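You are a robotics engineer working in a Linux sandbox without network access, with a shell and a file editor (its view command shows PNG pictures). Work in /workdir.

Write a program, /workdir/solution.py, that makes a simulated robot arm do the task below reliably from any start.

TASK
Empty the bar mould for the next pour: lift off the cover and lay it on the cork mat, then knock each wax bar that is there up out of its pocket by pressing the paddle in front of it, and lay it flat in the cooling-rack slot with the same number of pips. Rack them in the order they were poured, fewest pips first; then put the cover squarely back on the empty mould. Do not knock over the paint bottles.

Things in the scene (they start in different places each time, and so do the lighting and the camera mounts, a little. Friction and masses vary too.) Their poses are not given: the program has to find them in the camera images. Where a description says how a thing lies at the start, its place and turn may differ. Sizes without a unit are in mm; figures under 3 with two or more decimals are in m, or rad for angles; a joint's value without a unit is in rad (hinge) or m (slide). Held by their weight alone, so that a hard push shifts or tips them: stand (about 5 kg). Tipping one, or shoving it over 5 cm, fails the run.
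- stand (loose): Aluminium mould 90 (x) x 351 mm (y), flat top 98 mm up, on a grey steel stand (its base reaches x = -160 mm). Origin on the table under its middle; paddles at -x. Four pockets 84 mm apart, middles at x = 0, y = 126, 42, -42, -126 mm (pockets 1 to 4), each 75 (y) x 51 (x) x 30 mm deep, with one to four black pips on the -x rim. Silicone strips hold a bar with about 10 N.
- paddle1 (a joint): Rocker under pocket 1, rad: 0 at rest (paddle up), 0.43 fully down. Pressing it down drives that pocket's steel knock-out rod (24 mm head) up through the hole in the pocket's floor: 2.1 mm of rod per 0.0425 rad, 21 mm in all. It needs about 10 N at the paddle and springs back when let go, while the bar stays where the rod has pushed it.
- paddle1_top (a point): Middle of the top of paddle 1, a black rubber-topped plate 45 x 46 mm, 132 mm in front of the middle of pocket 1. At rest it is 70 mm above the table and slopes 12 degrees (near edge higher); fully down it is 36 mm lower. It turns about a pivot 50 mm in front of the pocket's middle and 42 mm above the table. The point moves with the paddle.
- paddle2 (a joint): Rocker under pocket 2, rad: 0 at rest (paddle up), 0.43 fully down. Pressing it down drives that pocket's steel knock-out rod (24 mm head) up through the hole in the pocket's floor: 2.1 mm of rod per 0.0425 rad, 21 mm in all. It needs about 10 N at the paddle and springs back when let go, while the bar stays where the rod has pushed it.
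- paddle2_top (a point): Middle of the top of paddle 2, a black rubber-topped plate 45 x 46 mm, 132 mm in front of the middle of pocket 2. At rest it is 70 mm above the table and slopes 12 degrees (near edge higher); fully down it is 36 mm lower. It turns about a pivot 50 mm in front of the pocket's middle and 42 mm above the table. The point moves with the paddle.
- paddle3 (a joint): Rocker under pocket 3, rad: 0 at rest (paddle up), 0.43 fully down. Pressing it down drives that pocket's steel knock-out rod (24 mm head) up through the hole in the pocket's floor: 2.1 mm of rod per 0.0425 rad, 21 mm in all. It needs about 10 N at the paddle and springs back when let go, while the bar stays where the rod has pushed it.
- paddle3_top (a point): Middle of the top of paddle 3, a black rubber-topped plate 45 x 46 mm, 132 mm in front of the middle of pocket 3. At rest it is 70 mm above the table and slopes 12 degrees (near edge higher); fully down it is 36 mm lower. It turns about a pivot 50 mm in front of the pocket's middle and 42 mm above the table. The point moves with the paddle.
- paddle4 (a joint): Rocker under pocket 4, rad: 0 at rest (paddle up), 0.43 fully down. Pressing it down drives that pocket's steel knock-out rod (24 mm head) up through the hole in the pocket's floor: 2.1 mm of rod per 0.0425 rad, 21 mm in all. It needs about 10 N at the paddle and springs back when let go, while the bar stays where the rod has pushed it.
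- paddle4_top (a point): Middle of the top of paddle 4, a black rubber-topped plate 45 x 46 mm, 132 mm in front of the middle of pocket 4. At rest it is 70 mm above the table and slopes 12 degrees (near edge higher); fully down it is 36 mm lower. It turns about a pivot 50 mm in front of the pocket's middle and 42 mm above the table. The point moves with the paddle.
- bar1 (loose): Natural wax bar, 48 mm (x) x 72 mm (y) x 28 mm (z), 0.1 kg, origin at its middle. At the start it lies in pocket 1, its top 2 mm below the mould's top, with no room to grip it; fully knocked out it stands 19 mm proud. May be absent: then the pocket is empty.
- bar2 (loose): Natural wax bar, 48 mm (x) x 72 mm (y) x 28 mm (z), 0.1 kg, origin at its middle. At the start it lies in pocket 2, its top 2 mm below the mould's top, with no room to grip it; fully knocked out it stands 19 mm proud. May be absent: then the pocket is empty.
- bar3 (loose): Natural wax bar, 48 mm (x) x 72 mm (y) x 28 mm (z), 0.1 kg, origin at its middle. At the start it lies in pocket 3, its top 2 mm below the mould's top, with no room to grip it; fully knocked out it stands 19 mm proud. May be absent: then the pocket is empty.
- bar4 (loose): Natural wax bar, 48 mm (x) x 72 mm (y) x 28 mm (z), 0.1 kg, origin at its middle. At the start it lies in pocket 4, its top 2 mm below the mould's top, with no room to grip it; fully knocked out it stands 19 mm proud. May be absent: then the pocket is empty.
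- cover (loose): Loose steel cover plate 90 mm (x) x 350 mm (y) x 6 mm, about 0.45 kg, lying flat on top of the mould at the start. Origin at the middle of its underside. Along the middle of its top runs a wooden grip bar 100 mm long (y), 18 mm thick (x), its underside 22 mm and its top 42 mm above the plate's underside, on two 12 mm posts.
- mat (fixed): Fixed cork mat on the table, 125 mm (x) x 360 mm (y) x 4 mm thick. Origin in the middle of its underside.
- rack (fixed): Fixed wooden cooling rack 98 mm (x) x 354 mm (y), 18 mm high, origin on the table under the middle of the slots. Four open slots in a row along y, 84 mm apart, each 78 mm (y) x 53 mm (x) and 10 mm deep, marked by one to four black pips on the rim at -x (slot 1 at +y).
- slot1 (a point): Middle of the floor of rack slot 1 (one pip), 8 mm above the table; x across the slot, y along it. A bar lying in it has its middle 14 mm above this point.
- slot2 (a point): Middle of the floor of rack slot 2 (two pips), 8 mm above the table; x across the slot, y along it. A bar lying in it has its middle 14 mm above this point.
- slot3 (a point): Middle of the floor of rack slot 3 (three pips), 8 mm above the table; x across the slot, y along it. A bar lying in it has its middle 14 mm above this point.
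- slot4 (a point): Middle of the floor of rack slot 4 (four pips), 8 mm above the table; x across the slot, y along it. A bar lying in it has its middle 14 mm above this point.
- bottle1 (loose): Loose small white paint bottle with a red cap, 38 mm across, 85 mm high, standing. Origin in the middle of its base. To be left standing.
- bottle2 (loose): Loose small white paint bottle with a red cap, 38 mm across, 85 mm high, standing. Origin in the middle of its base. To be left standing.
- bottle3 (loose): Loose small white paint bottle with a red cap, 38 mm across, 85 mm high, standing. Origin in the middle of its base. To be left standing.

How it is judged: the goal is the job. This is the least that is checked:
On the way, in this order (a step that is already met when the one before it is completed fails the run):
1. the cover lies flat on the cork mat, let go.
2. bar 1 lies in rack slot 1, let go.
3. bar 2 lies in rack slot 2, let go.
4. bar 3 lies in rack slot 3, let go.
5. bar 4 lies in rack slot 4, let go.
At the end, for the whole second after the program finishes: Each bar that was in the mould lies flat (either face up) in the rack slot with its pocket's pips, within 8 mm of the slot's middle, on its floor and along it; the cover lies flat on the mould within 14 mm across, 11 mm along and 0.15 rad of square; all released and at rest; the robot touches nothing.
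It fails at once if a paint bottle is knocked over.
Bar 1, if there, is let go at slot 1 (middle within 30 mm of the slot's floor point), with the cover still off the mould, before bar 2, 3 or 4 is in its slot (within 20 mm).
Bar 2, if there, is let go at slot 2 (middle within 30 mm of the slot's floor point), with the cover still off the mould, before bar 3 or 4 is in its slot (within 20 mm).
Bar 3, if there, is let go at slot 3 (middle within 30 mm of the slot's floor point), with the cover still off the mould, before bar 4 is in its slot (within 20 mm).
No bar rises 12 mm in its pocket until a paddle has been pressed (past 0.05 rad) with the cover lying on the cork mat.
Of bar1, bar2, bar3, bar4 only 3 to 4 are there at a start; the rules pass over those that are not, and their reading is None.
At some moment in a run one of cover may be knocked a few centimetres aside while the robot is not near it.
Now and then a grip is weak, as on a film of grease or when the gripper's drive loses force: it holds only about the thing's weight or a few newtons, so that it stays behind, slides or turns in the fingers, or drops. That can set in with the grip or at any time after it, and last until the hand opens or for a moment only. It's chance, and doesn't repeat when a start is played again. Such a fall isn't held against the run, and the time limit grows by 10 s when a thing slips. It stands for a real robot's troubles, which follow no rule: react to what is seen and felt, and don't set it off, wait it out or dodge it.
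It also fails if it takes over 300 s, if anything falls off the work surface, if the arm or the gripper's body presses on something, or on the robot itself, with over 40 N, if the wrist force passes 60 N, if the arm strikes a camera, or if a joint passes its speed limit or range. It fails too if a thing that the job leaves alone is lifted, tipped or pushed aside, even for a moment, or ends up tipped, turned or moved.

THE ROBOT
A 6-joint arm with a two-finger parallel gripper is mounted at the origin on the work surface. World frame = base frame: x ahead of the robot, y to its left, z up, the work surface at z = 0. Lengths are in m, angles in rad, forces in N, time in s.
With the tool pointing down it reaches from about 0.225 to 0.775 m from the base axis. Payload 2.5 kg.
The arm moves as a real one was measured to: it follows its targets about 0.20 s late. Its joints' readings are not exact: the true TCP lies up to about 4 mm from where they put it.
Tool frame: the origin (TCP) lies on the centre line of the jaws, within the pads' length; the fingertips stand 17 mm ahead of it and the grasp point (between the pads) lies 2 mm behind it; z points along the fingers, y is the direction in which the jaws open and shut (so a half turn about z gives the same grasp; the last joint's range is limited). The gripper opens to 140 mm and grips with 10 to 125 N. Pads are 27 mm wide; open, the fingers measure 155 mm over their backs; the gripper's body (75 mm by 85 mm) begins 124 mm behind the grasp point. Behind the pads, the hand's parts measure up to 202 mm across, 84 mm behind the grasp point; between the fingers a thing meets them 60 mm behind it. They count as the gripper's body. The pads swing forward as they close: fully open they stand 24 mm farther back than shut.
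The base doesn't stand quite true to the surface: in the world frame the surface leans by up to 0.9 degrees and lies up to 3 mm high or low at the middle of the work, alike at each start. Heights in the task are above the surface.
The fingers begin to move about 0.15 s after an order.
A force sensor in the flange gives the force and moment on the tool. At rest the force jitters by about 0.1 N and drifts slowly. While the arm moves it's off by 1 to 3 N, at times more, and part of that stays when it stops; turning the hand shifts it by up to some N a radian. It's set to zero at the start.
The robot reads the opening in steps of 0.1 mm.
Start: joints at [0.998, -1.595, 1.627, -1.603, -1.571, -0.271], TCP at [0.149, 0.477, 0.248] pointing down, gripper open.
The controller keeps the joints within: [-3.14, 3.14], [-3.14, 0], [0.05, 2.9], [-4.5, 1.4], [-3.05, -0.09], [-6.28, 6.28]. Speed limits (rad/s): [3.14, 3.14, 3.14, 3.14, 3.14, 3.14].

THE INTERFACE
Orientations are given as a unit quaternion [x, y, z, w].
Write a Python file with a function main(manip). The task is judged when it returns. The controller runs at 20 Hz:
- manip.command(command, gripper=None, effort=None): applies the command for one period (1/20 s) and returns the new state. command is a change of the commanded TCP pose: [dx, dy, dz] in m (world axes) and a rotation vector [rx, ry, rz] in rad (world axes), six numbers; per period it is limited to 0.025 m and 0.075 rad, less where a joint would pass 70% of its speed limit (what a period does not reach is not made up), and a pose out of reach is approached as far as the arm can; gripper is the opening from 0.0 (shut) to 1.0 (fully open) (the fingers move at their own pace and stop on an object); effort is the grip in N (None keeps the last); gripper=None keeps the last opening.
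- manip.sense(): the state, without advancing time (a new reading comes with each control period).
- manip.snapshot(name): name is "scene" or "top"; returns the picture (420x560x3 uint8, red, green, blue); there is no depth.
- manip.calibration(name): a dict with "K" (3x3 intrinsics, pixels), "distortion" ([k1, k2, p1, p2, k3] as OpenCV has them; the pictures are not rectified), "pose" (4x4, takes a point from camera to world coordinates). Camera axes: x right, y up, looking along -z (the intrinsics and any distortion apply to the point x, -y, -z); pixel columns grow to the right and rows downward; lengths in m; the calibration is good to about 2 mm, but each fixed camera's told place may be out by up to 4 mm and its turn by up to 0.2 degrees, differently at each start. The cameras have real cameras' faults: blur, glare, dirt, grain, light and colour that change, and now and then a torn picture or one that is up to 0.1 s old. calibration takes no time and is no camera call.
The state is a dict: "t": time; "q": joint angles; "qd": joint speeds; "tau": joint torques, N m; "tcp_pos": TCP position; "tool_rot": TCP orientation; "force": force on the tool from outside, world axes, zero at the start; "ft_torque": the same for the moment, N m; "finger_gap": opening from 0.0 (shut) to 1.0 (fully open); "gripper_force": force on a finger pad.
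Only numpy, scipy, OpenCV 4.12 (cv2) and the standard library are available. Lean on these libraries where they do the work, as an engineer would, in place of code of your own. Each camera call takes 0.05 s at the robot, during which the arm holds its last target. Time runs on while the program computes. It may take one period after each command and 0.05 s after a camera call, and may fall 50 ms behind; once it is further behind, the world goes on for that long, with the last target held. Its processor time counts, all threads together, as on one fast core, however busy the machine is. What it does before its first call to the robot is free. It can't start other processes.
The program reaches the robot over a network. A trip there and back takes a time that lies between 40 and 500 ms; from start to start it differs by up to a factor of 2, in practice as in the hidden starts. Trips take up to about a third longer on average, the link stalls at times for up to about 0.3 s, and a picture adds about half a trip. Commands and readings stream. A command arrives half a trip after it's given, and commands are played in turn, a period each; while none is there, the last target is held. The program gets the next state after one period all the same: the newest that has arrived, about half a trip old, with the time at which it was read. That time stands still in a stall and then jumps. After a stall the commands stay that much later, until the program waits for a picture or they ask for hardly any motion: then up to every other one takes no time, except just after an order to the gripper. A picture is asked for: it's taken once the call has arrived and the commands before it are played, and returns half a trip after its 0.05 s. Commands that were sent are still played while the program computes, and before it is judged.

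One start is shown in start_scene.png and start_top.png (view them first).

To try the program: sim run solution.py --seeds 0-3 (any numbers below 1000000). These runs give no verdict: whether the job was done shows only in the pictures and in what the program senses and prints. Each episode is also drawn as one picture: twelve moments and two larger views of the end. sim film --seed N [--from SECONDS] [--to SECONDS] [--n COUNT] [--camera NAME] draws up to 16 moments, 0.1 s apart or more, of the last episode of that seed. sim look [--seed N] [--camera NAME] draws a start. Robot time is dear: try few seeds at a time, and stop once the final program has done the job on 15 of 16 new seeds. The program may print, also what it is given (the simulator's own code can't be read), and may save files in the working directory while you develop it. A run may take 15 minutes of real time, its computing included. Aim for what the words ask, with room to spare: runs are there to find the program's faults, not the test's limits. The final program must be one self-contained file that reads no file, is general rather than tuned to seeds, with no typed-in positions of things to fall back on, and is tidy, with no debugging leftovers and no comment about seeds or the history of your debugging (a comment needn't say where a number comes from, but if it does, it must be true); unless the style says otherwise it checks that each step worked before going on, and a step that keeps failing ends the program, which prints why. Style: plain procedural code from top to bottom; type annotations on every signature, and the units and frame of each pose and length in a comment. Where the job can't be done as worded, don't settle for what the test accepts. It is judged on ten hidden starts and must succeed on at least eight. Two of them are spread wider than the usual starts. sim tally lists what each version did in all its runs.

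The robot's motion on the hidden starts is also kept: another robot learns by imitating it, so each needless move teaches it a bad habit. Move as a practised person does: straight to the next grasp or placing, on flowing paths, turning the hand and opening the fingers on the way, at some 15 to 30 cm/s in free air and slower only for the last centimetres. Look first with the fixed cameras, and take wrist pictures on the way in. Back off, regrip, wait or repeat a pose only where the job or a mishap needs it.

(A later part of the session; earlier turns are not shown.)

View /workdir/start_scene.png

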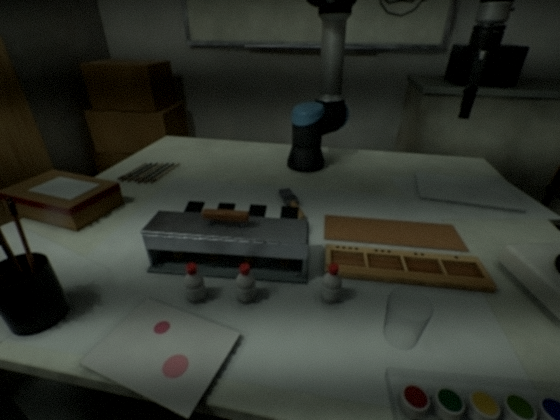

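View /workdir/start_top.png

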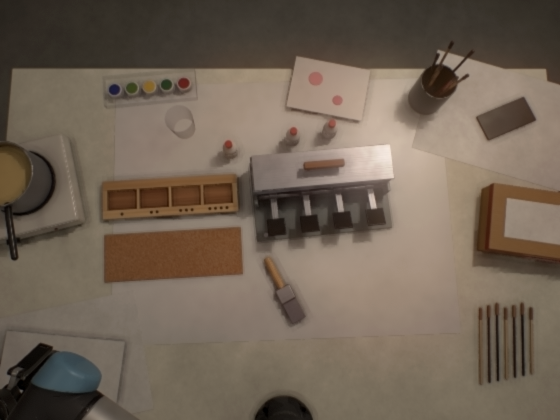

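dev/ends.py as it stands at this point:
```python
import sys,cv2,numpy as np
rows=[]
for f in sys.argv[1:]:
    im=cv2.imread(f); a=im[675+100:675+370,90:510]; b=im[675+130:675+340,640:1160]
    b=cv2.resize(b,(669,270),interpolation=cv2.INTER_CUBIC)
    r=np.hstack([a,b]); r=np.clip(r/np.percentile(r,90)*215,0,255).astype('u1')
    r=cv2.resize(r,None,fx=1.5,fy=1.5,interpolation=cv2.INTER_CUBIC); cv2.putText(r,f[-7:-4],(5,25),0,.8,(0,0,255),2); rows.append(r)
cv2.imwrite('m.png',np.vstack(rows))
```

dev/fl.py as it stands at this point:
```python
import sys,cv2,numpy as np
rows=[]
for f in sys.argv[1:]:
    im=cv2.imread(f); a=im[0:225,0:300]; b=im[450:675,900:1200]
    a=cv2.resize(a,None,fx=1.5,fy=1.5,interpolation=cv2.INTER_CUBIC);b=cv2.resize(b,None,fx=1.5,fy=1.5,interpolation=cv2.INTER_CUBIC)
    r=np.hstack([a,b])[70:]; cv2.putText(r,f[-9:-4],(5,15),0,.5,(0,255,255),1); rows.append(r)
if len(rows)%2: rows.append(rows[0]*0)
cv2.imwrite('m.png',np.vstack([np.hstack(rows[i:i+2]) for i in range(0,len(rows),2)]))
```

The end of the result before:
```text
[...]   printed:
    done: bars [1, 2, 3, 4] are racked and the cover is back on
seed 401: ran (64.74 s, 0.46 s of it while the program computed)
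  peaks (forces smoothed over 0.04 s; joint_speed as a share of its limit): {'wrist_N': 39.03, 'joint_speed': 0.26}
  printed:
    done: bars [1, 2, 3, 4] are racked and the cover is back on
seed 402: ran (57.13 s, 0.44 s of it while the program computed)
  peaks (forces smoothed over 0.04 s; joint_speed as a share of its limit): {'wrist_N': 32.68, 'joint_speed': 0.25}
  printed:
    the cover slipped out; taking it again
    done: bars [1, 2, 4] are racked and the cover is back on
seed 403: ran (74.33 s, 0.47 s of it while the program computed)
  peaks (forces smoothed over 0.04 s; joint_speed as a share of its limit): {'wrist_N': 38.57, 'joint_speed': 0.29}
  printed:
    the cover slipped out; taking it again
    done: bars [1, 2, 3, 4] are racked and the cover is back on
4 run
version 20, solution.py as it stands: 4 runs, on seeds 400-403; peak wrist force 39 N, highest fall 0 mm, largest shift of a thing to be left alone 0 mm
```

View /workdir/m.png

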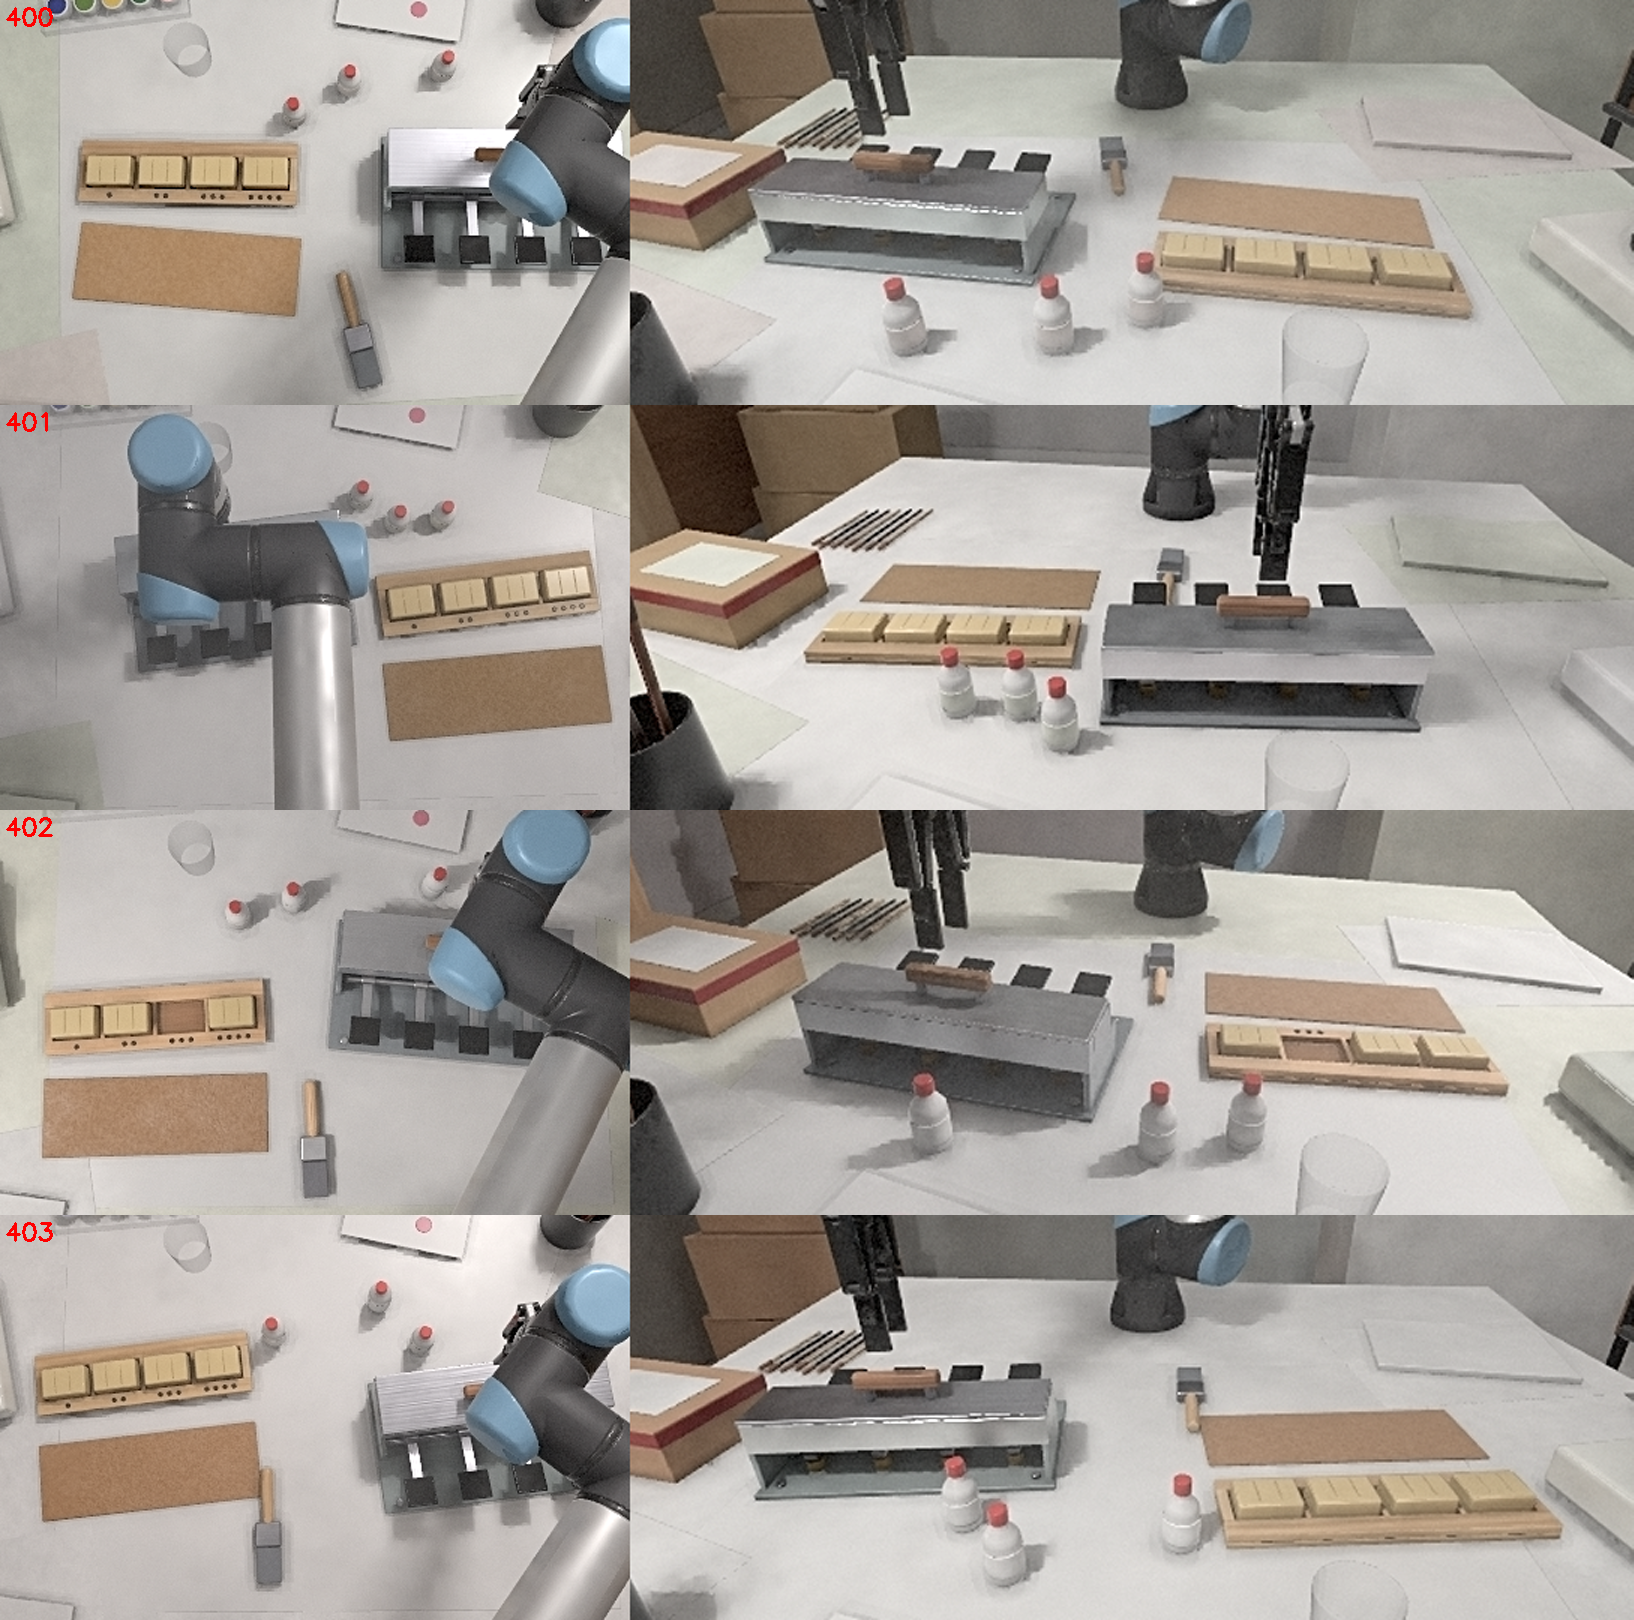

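```bash
cd /workdir && sim run solution.py --seeds 404-407 | grep -v drawn; sim tally | tail -1; python dev/ends.py $(ls -t pics/film_*_40[4-7].png | head -4 | sort)
```

View /workdir/m.png

```text
seed 404: ran (61.2 s, 0.71 s of it while the program computed)
  peaks (forces smoothed over 0.04 s; joint_speed as a share of its limit): {'wrist_N': 32.78, 'joint_speed': 0.33}
  printed:
    the cover slipped out; taking it again
    done: bars [1, 2, 4] are racked and the cover is back on
seed 405: ran (61.02 s, 0.45 s of it while the program computed)
  peaks (forces smoothed over 0.04 s; joint_speed as a share of its limit): {'wrist_N': 33.6, 'joint_speed': 0.27}
  printed:
    done: bars [2, 3, 4] are racked and the cover is back on
seed 406: ran (64.97 s, 0.41 s of it while the program computed)
  peaks (forces smoothed over 0.04 s; joint_speed as a share of its limit): {'wrist_N': 36.87, 'joint_speed': 0.26}
  printed:
    done: bars [1, 2, 3, 4] are racked and the cover is back on
seed 407: ran (56.28 s, 0.47 s of it while the program computed)
  peaks (forces smoothed over 0.04 s; joint_speed as a share of its limit): {'wrist_N': 37.75, 'joint_speed': 0.26}
  printed:
    the cover slipped out; taking it again
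    done: bars [1, 3, 4] are racked and the cover is back on
4 run
version 20, solution.py as it stands: 8 runs, on seeds 400-407; peak wrist force 39 N, highest fall 0 mm, largest shift of a thing to be left alone 55 mm
```

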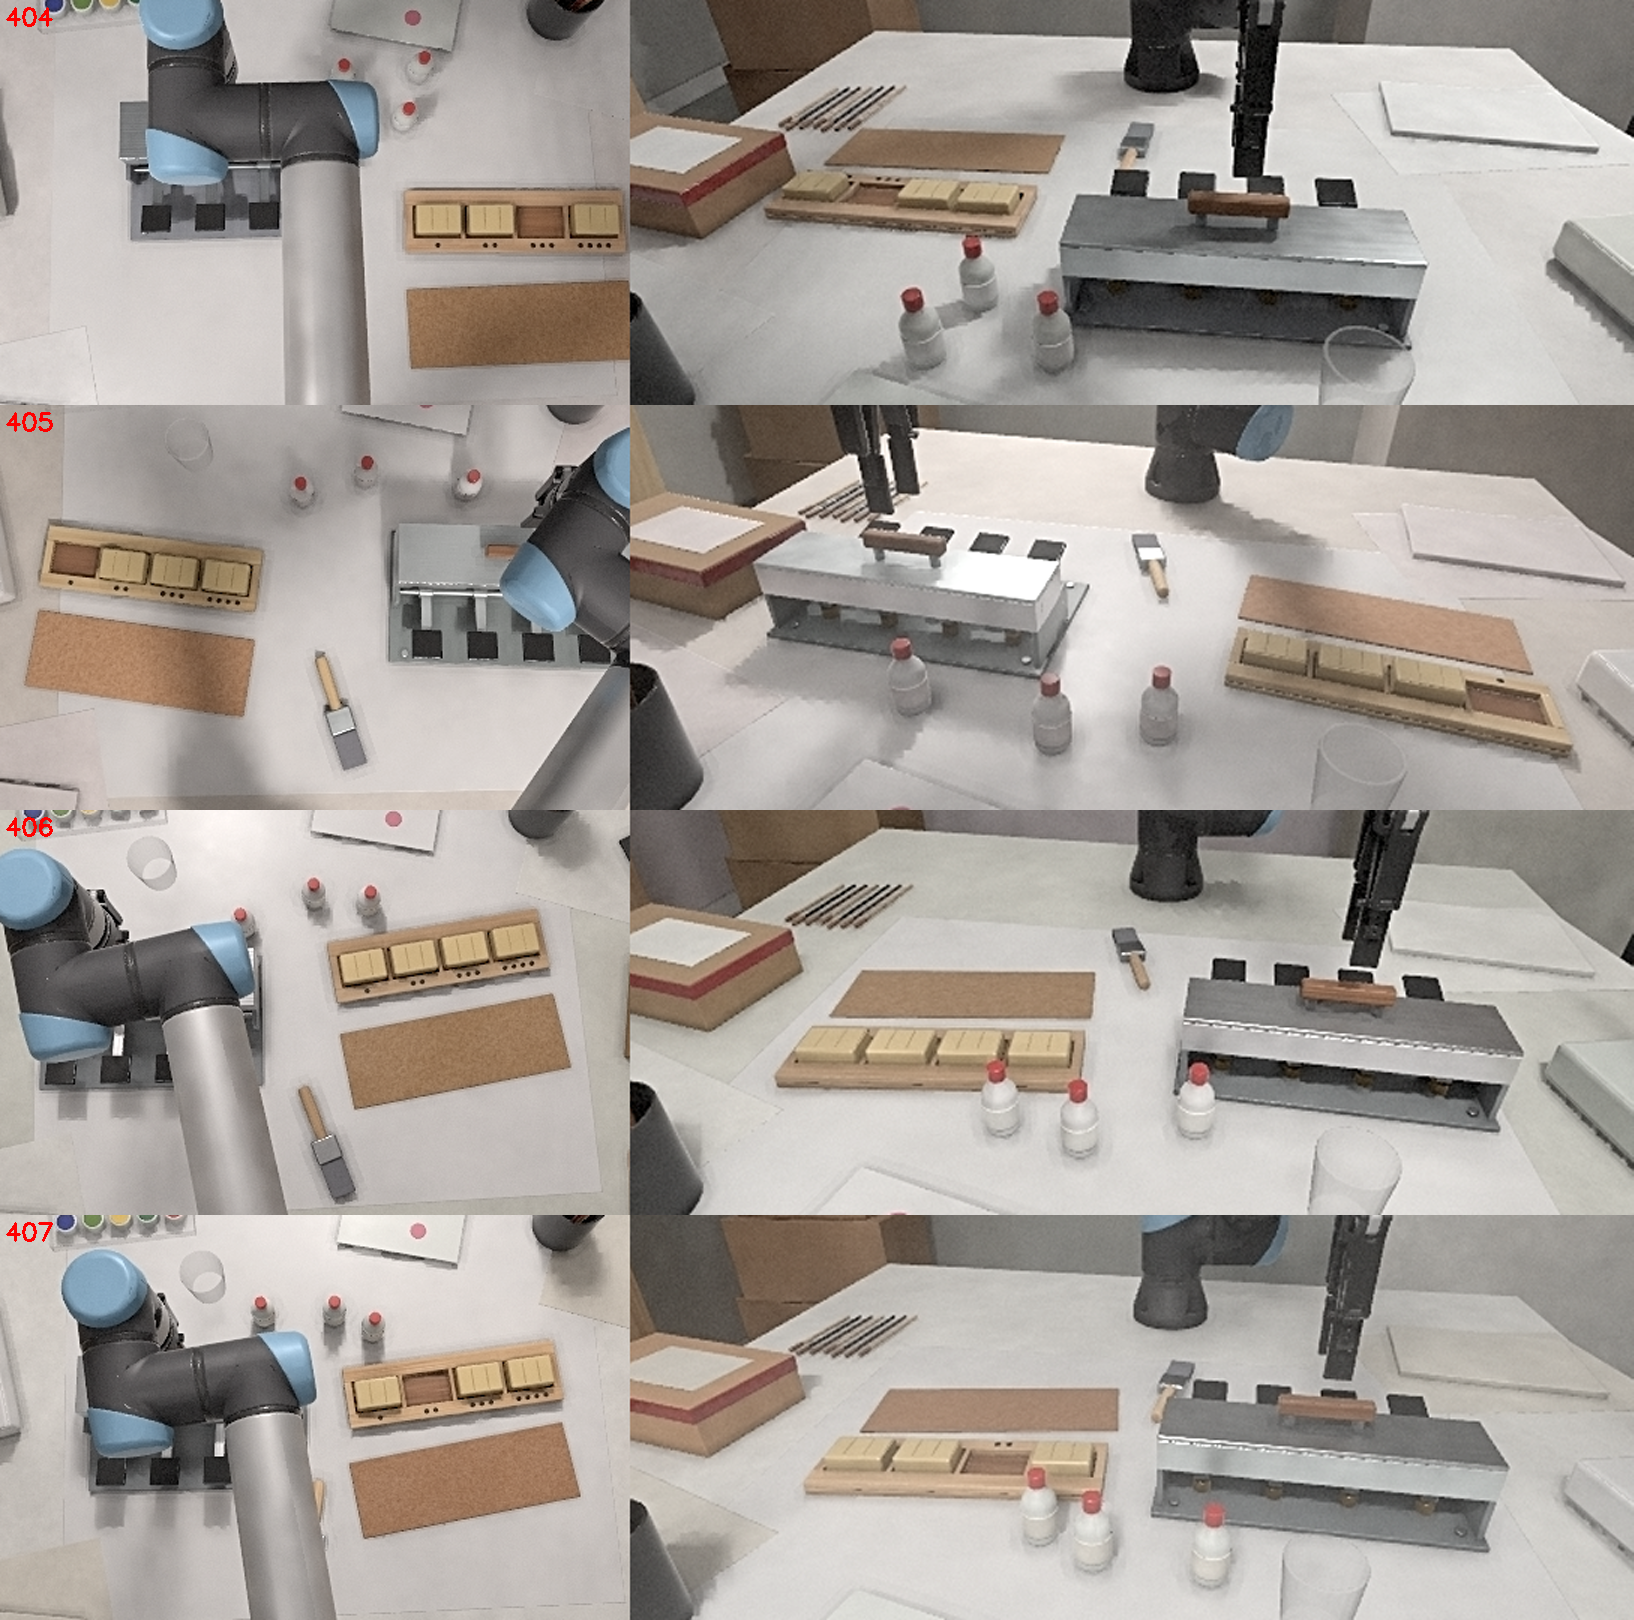

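```bash
cd /workdir && python dev/fl.py $(ls -t pics/film_*_40[4-7].png | head -4 | sort)
```

View /workdir/m.png

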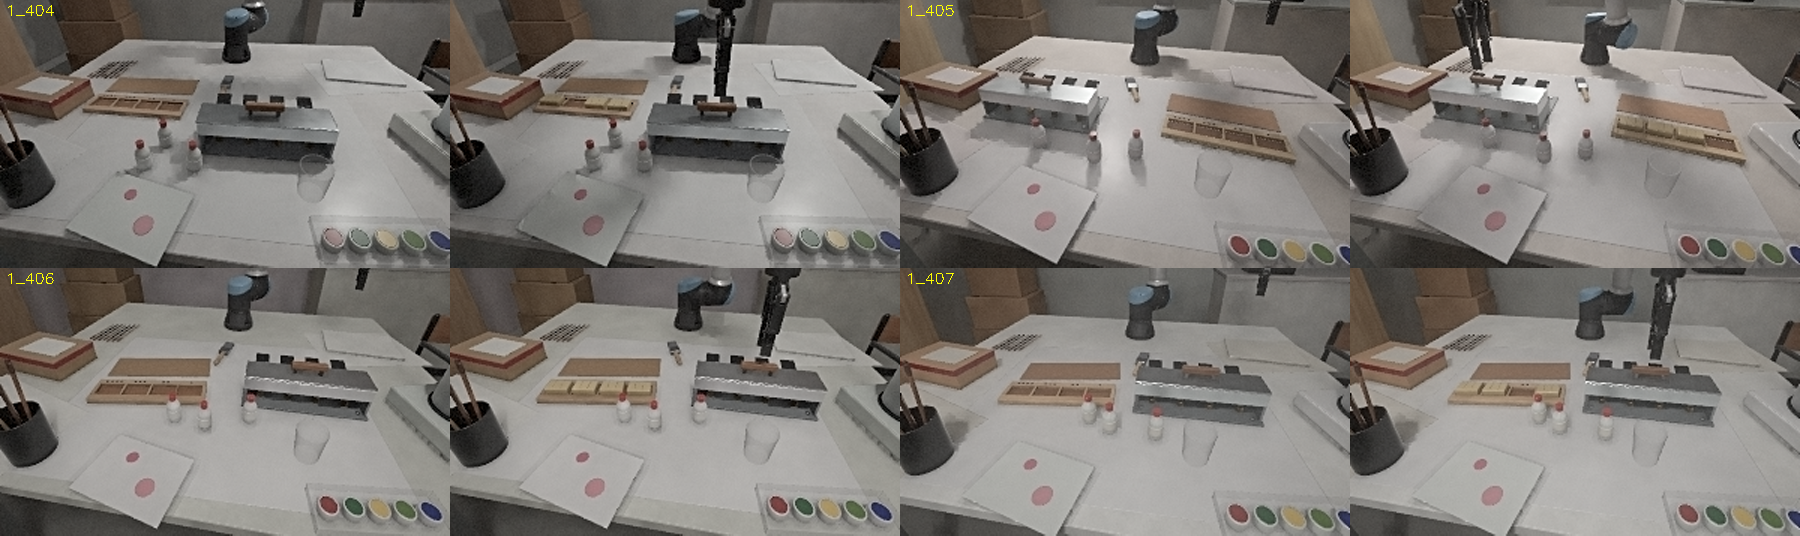

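```bash
cd /workdir && cp $(sim film --seed 406 --camera scene --n 16 | awk '/picture/{print $2}') m2.png
```

View /workdir/m2.png

```bash
cd /workdir && sim run solution.py --seeds 408-411 | grep -v drawn; sim tally | tail -1; python dev/fl.py $(ls -t pics/film_*_4{08,09,10,11}.png | head -4 | sort); cp m.png m3.png; python dev/ends.py $(ls -t pics/film_*_4{08,09,10,11}.png | head -4 | sort)
```

View /workdir/m.png

View /workdir/m3.png

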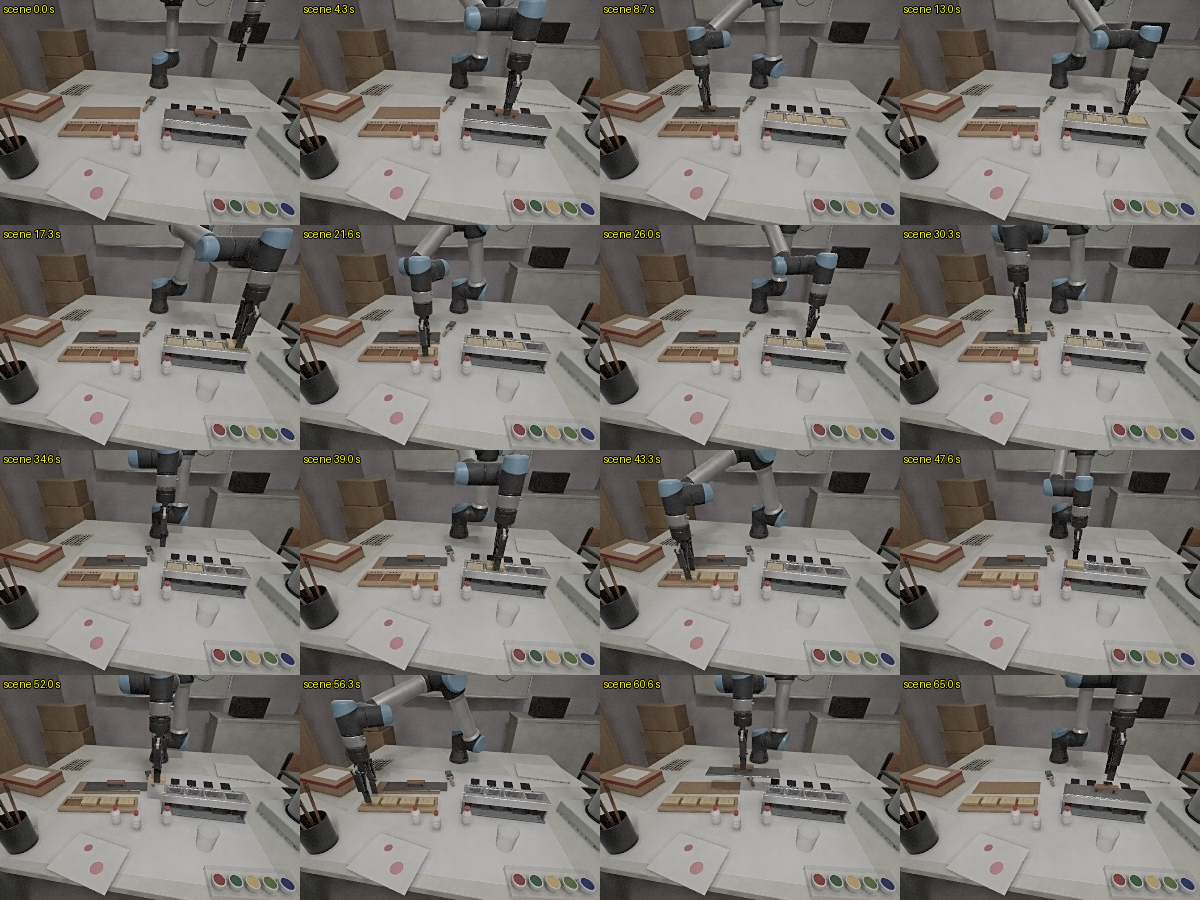

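```text
seed 408: ran (65.77 s, 0.42 s of it while the program computed)
  peaks (forces smoothed over 0.04 s; joint_speed as a share of its limit): {'wrist_N': 32.87, 'joint_speed': 0.26}
  printed:
    done: bars [1, 2, 3, 4] are racked and the cover is back on
seed 409: ran (65.7 s, 0.68 s of it while the program computed)
  peaks (forces smoothed over 0.04 s; joint_speed as a share of its limit): {'wrist_N': 36.18, 'joint_speed': 0.28}
  printed:
    bar 2 met the rim; edging it in
    bar 2 met the rim; edging it in
    bar 2 met the rim; edging it in
    bar 2 was not felt to reach its slot's floor; looking for it
    done: bars [1, 2, 3] are racked and the cover is back on
seed 410: ran (65.28 s, 0.41 s of it while the program computed)
  peaks (forces smoothed over 0.04 s; joint_speed as a share of its limit): {'wrist_N': 36.73, 'joint_speed': 0.26}
  printed:
    done: bars [1, 2, 3, 4] are racked and the cover is back on
seed 411: ran (67.28 s, 0.41 s of it while the program computed)
  peaks (forces smoothed over 0.04 s; joint_speed as a share of its limit): {'wrist_N': 32.71, 'joint_speed': 0.26}
  printed:
    done: bars [1, 2, 3, 4] are racked and the cover is back on
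4 run
version 20, solution.py as it stands: 12 runs, on seeds 400-411; peak wrist force 39 N, highest fall 0 mm, largest shift of a thing to be left alone 55 mm
```

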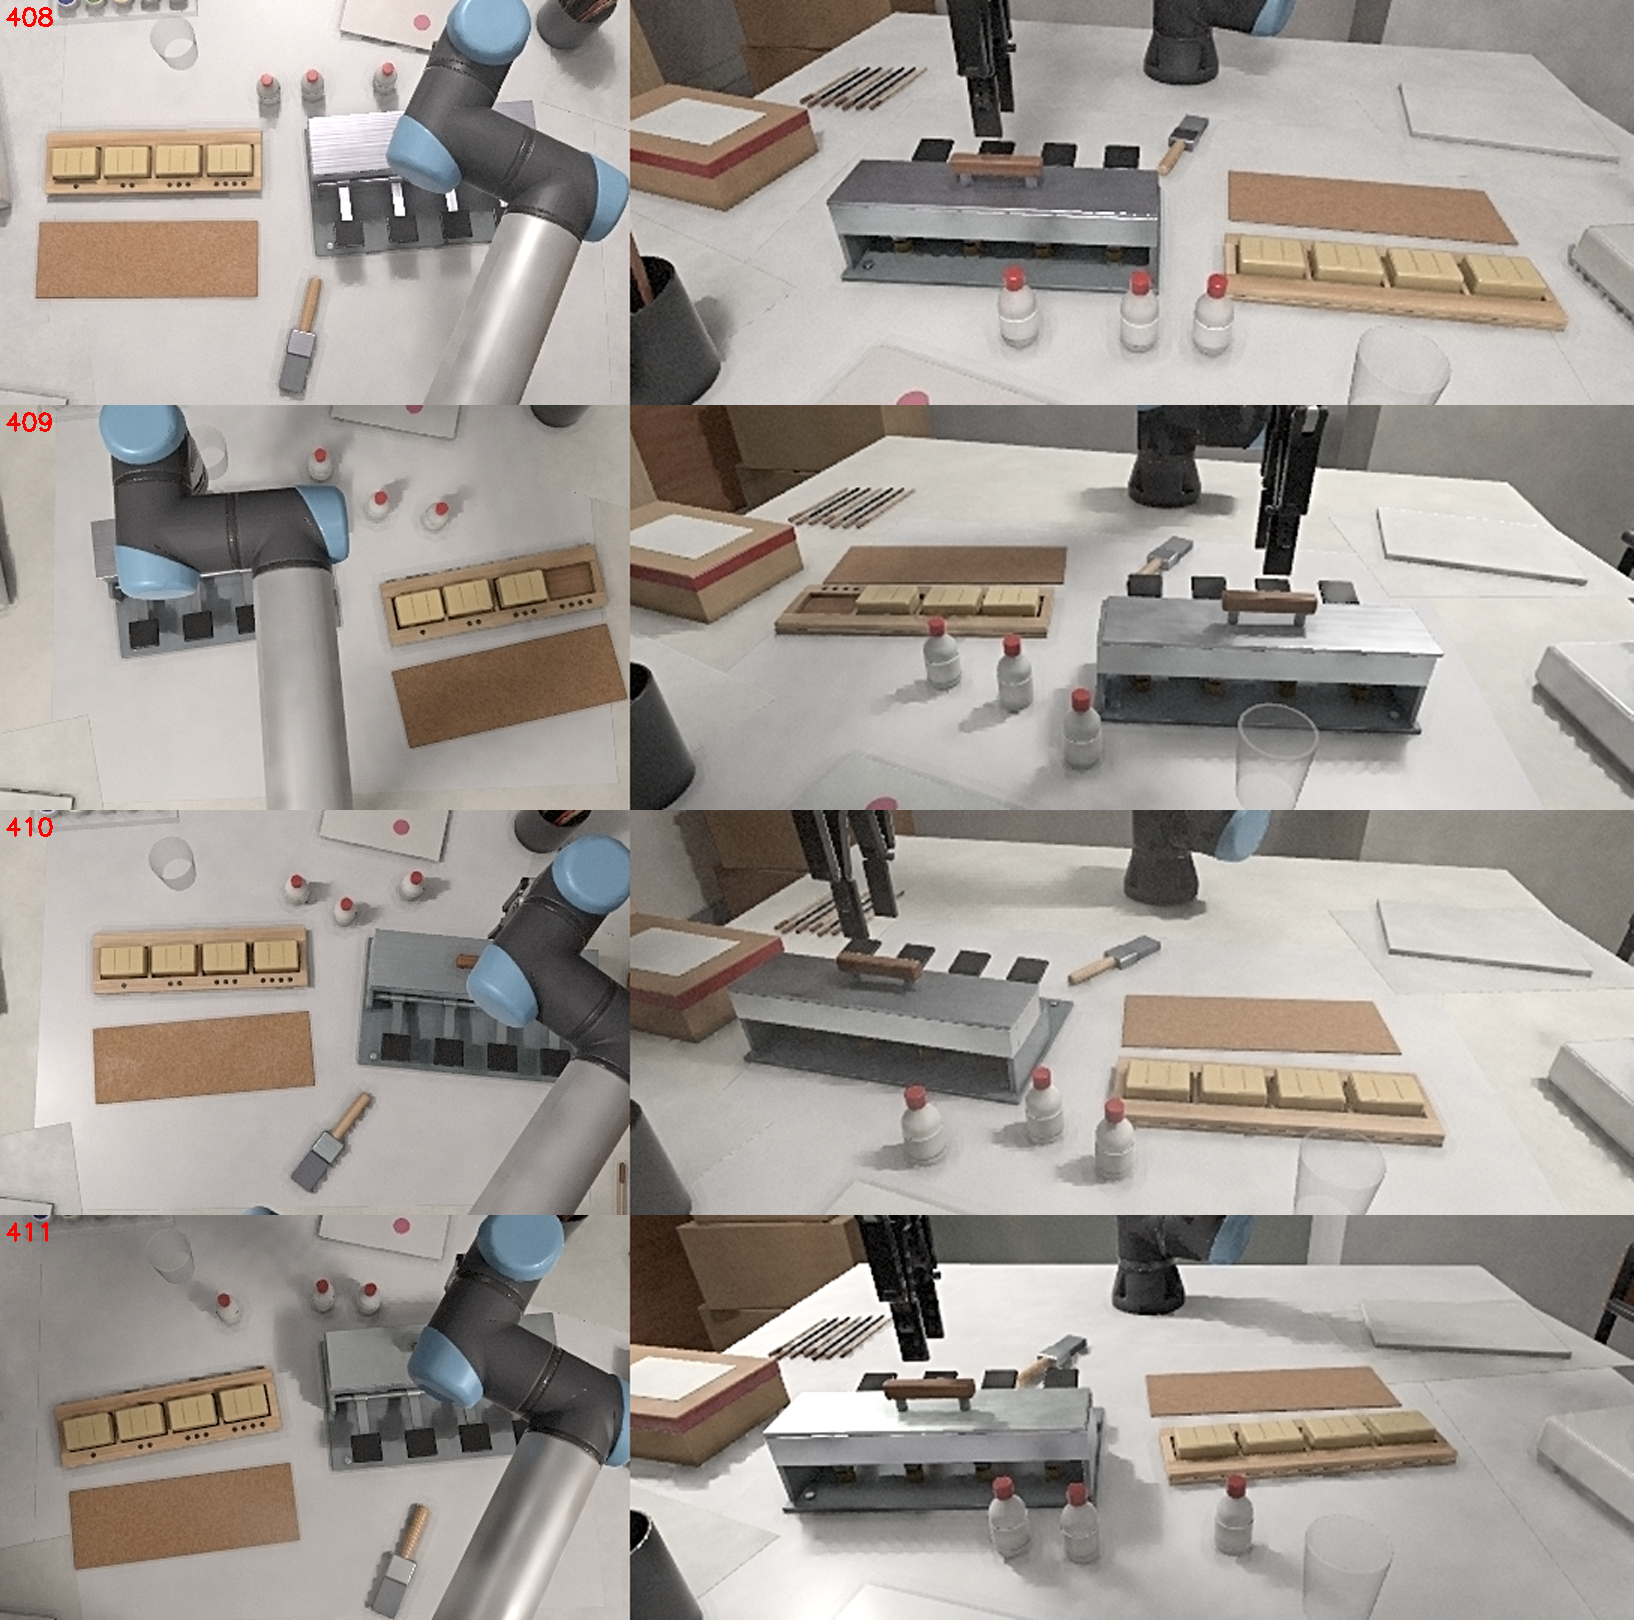

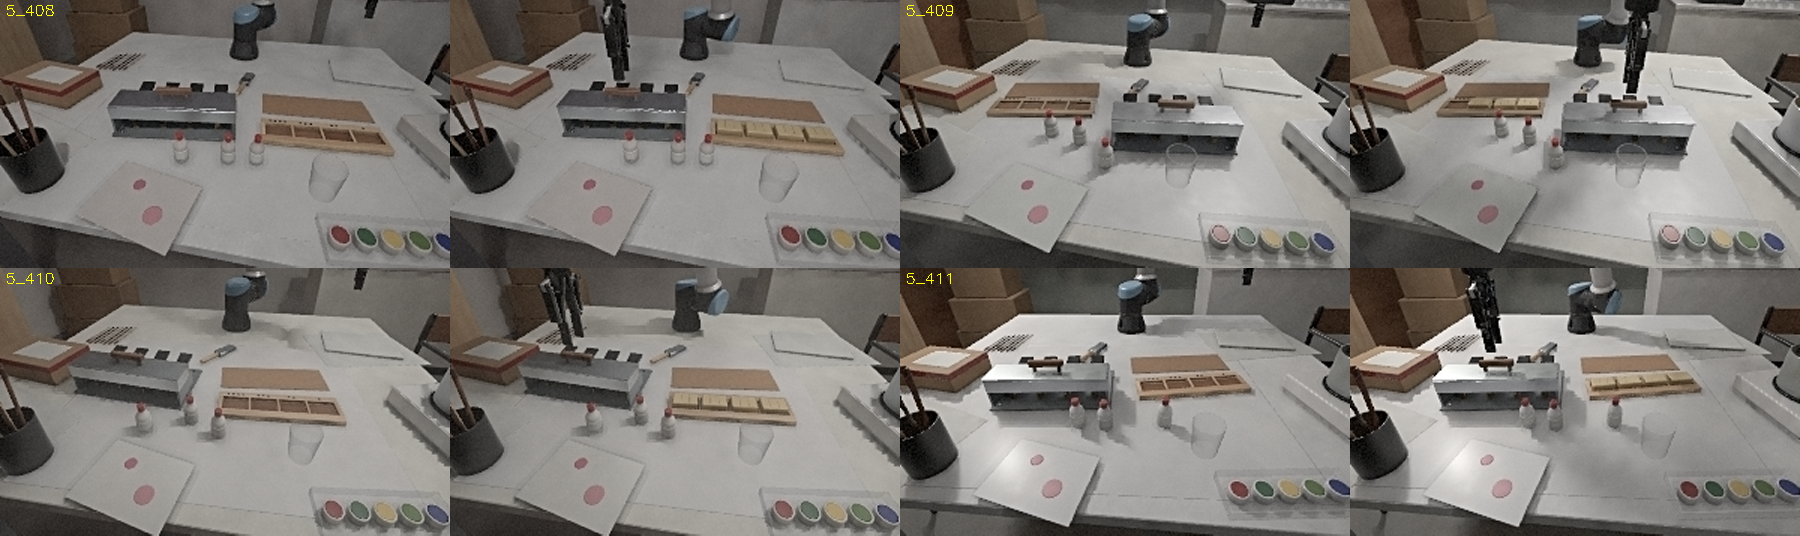

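```bash
cd /workdir && sim run solution.py --seeds 412-415 | grep -v drawn; sim tally | tail -1; md5sum solution.py; python dev/fl.py $(ls -t pics/film_*_41[2-5].png | head -4 | sort); cp m.png m3.png; python dev/ends.py $(ls -t pics/film_*_41[2-5].png | head -4 | sort)
```

View /workdir/m.png

View /workdir/m3.png

```text
seed 412: ran (69.28 s, 0.41 s of it while the program computed)
  peaks (forces smoothed over 0.04 s; joint_speed as a share of its limit): {'wrist_N': 33.39, 'joint_speed': 0.26}
  printed:
    the cover is not squarely on the mat; laying it again
    done: bars [1, 3, 4] are racked and the cover is back on
seed 413: ran (65.64 s, 0.41 s of it while the program computed)
  peaks (forces smoothed over 0.04 s; joint_speed as a share of its limit): {'wrist_N': 37.31, 'joint_speed': 0.26}
  printed:
    done: bars [1, 2, 3, 4] are racked and the cover is back on
seed 414: ran (77.47 s, 0.46 s of it while the program computed)
  peaks (forces smoothed over 0.04 s; joint_speed as a share of its limit): {'wrist_N': 37.97, 'joint_speed': 0.25}
  printed:
    the cover is not squarely on the mat; laying it again
    done: bars [1, 2, 3, 4] are racked and the cover is back on
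seed 415: ran (69.46 s, 0.51 s of it while the program computed)
  peaks (forces smoothed over 0.04 s; joint_speed as a share of its limit): {'wrist_N': 36.96, 'joint_speed': 0.27}
  printed:
    the cover slipped out; taking it again
    done: bars [1, 2, 3, 4] are racked and the cover is back on
4 run
version 20, solution.py as it stands: 16 runs, on seeds 400-415; peak wrist force 39 N, highest fall 0 mm, largest shift of a thing to be left alone 55 mm
490fc990ce9ec4983d520a1fa98ddc73  solution.py
```

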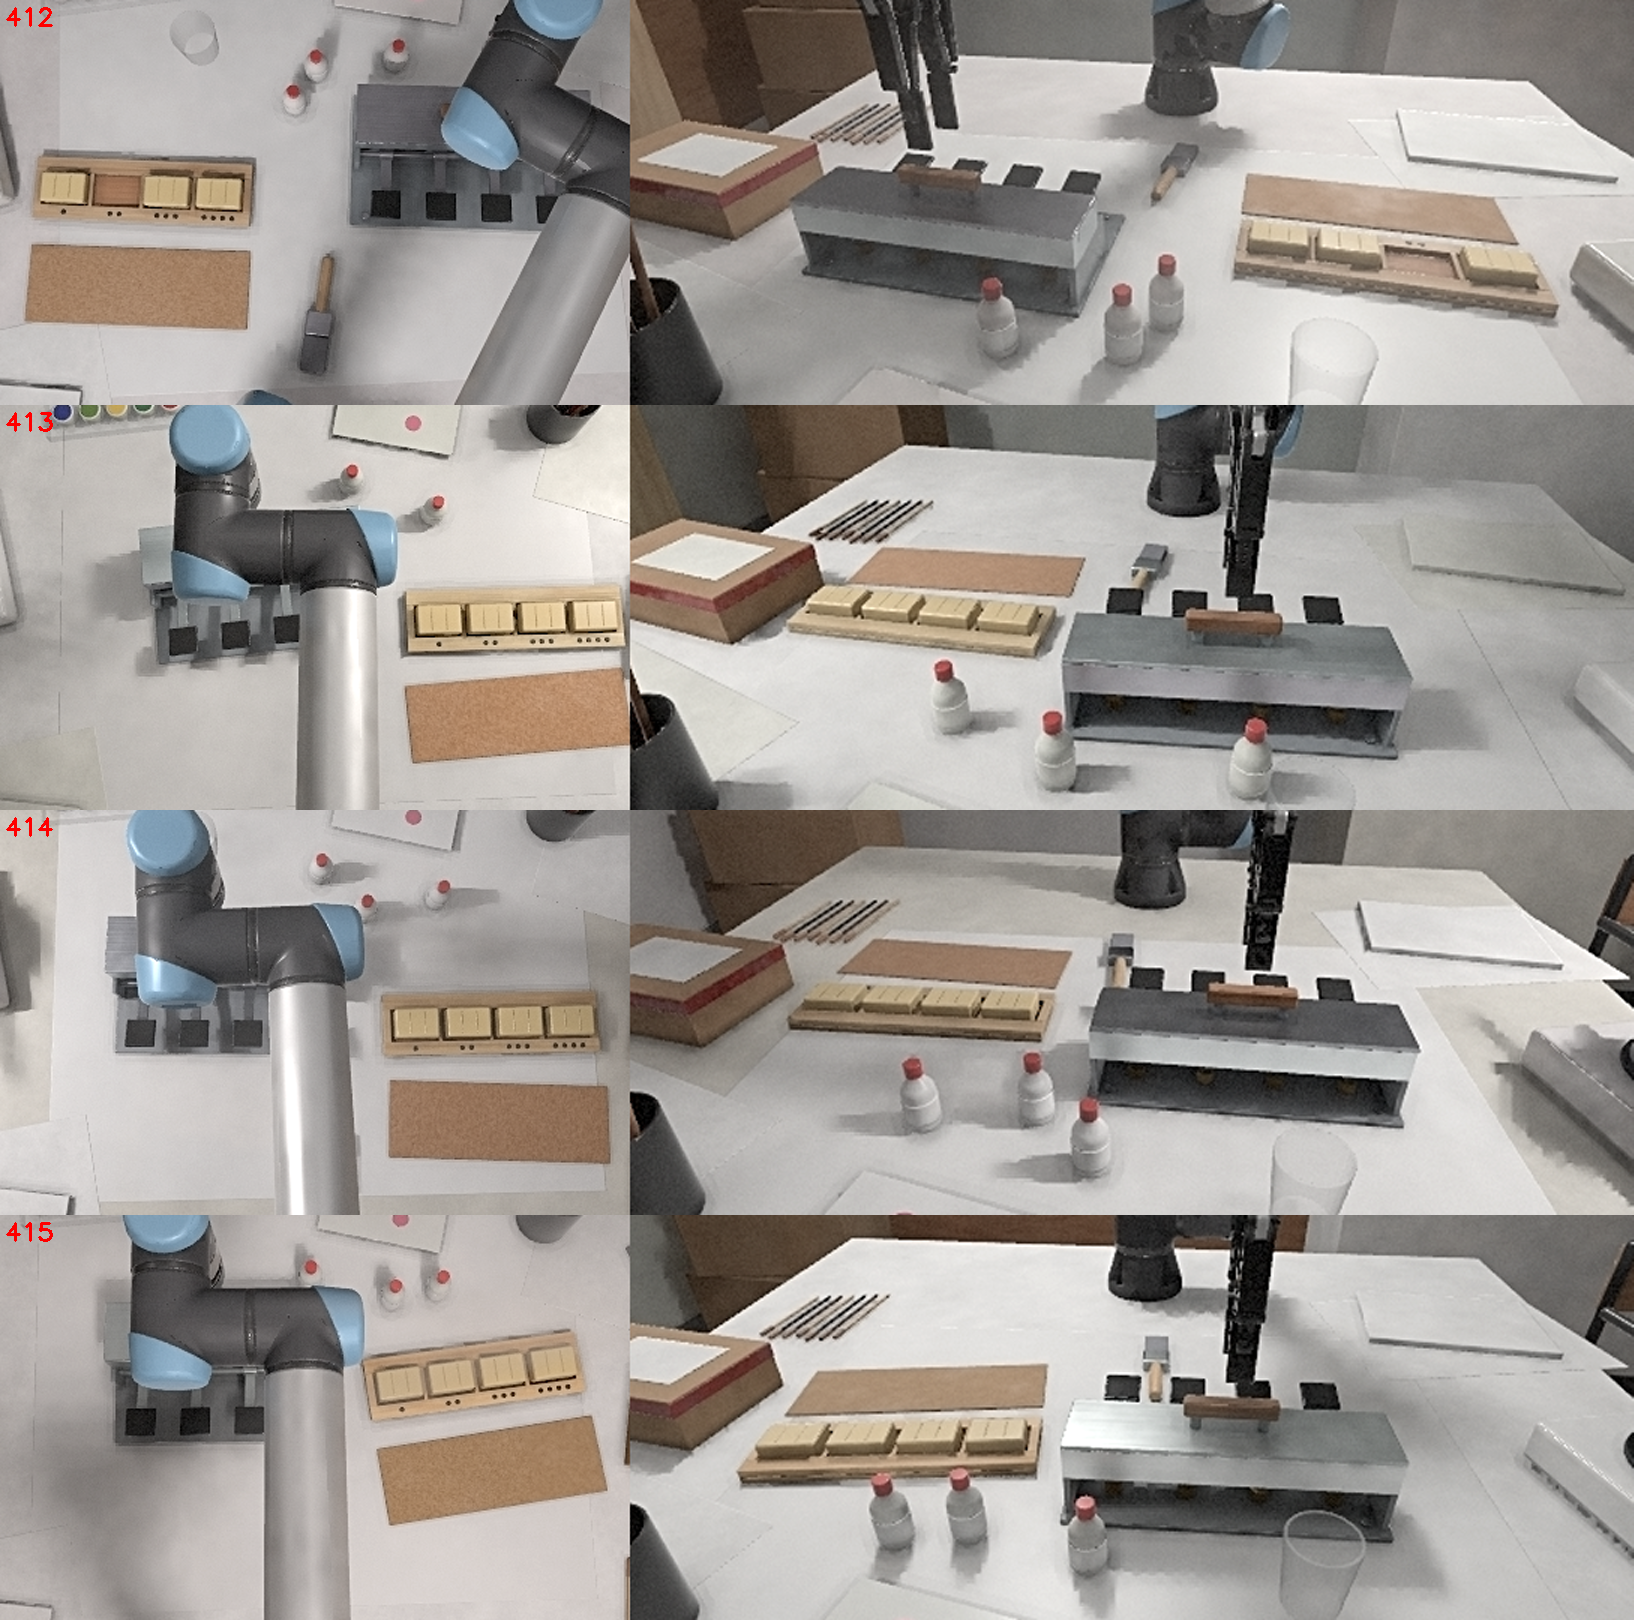

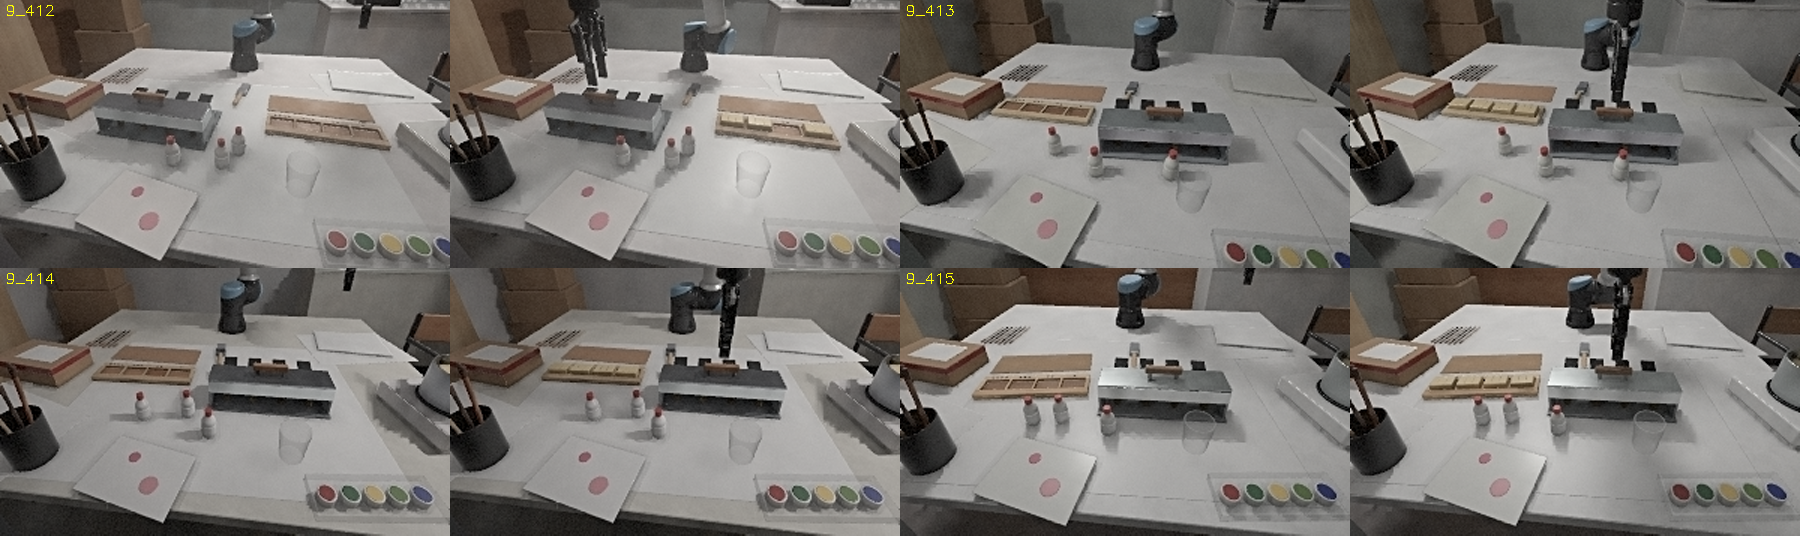

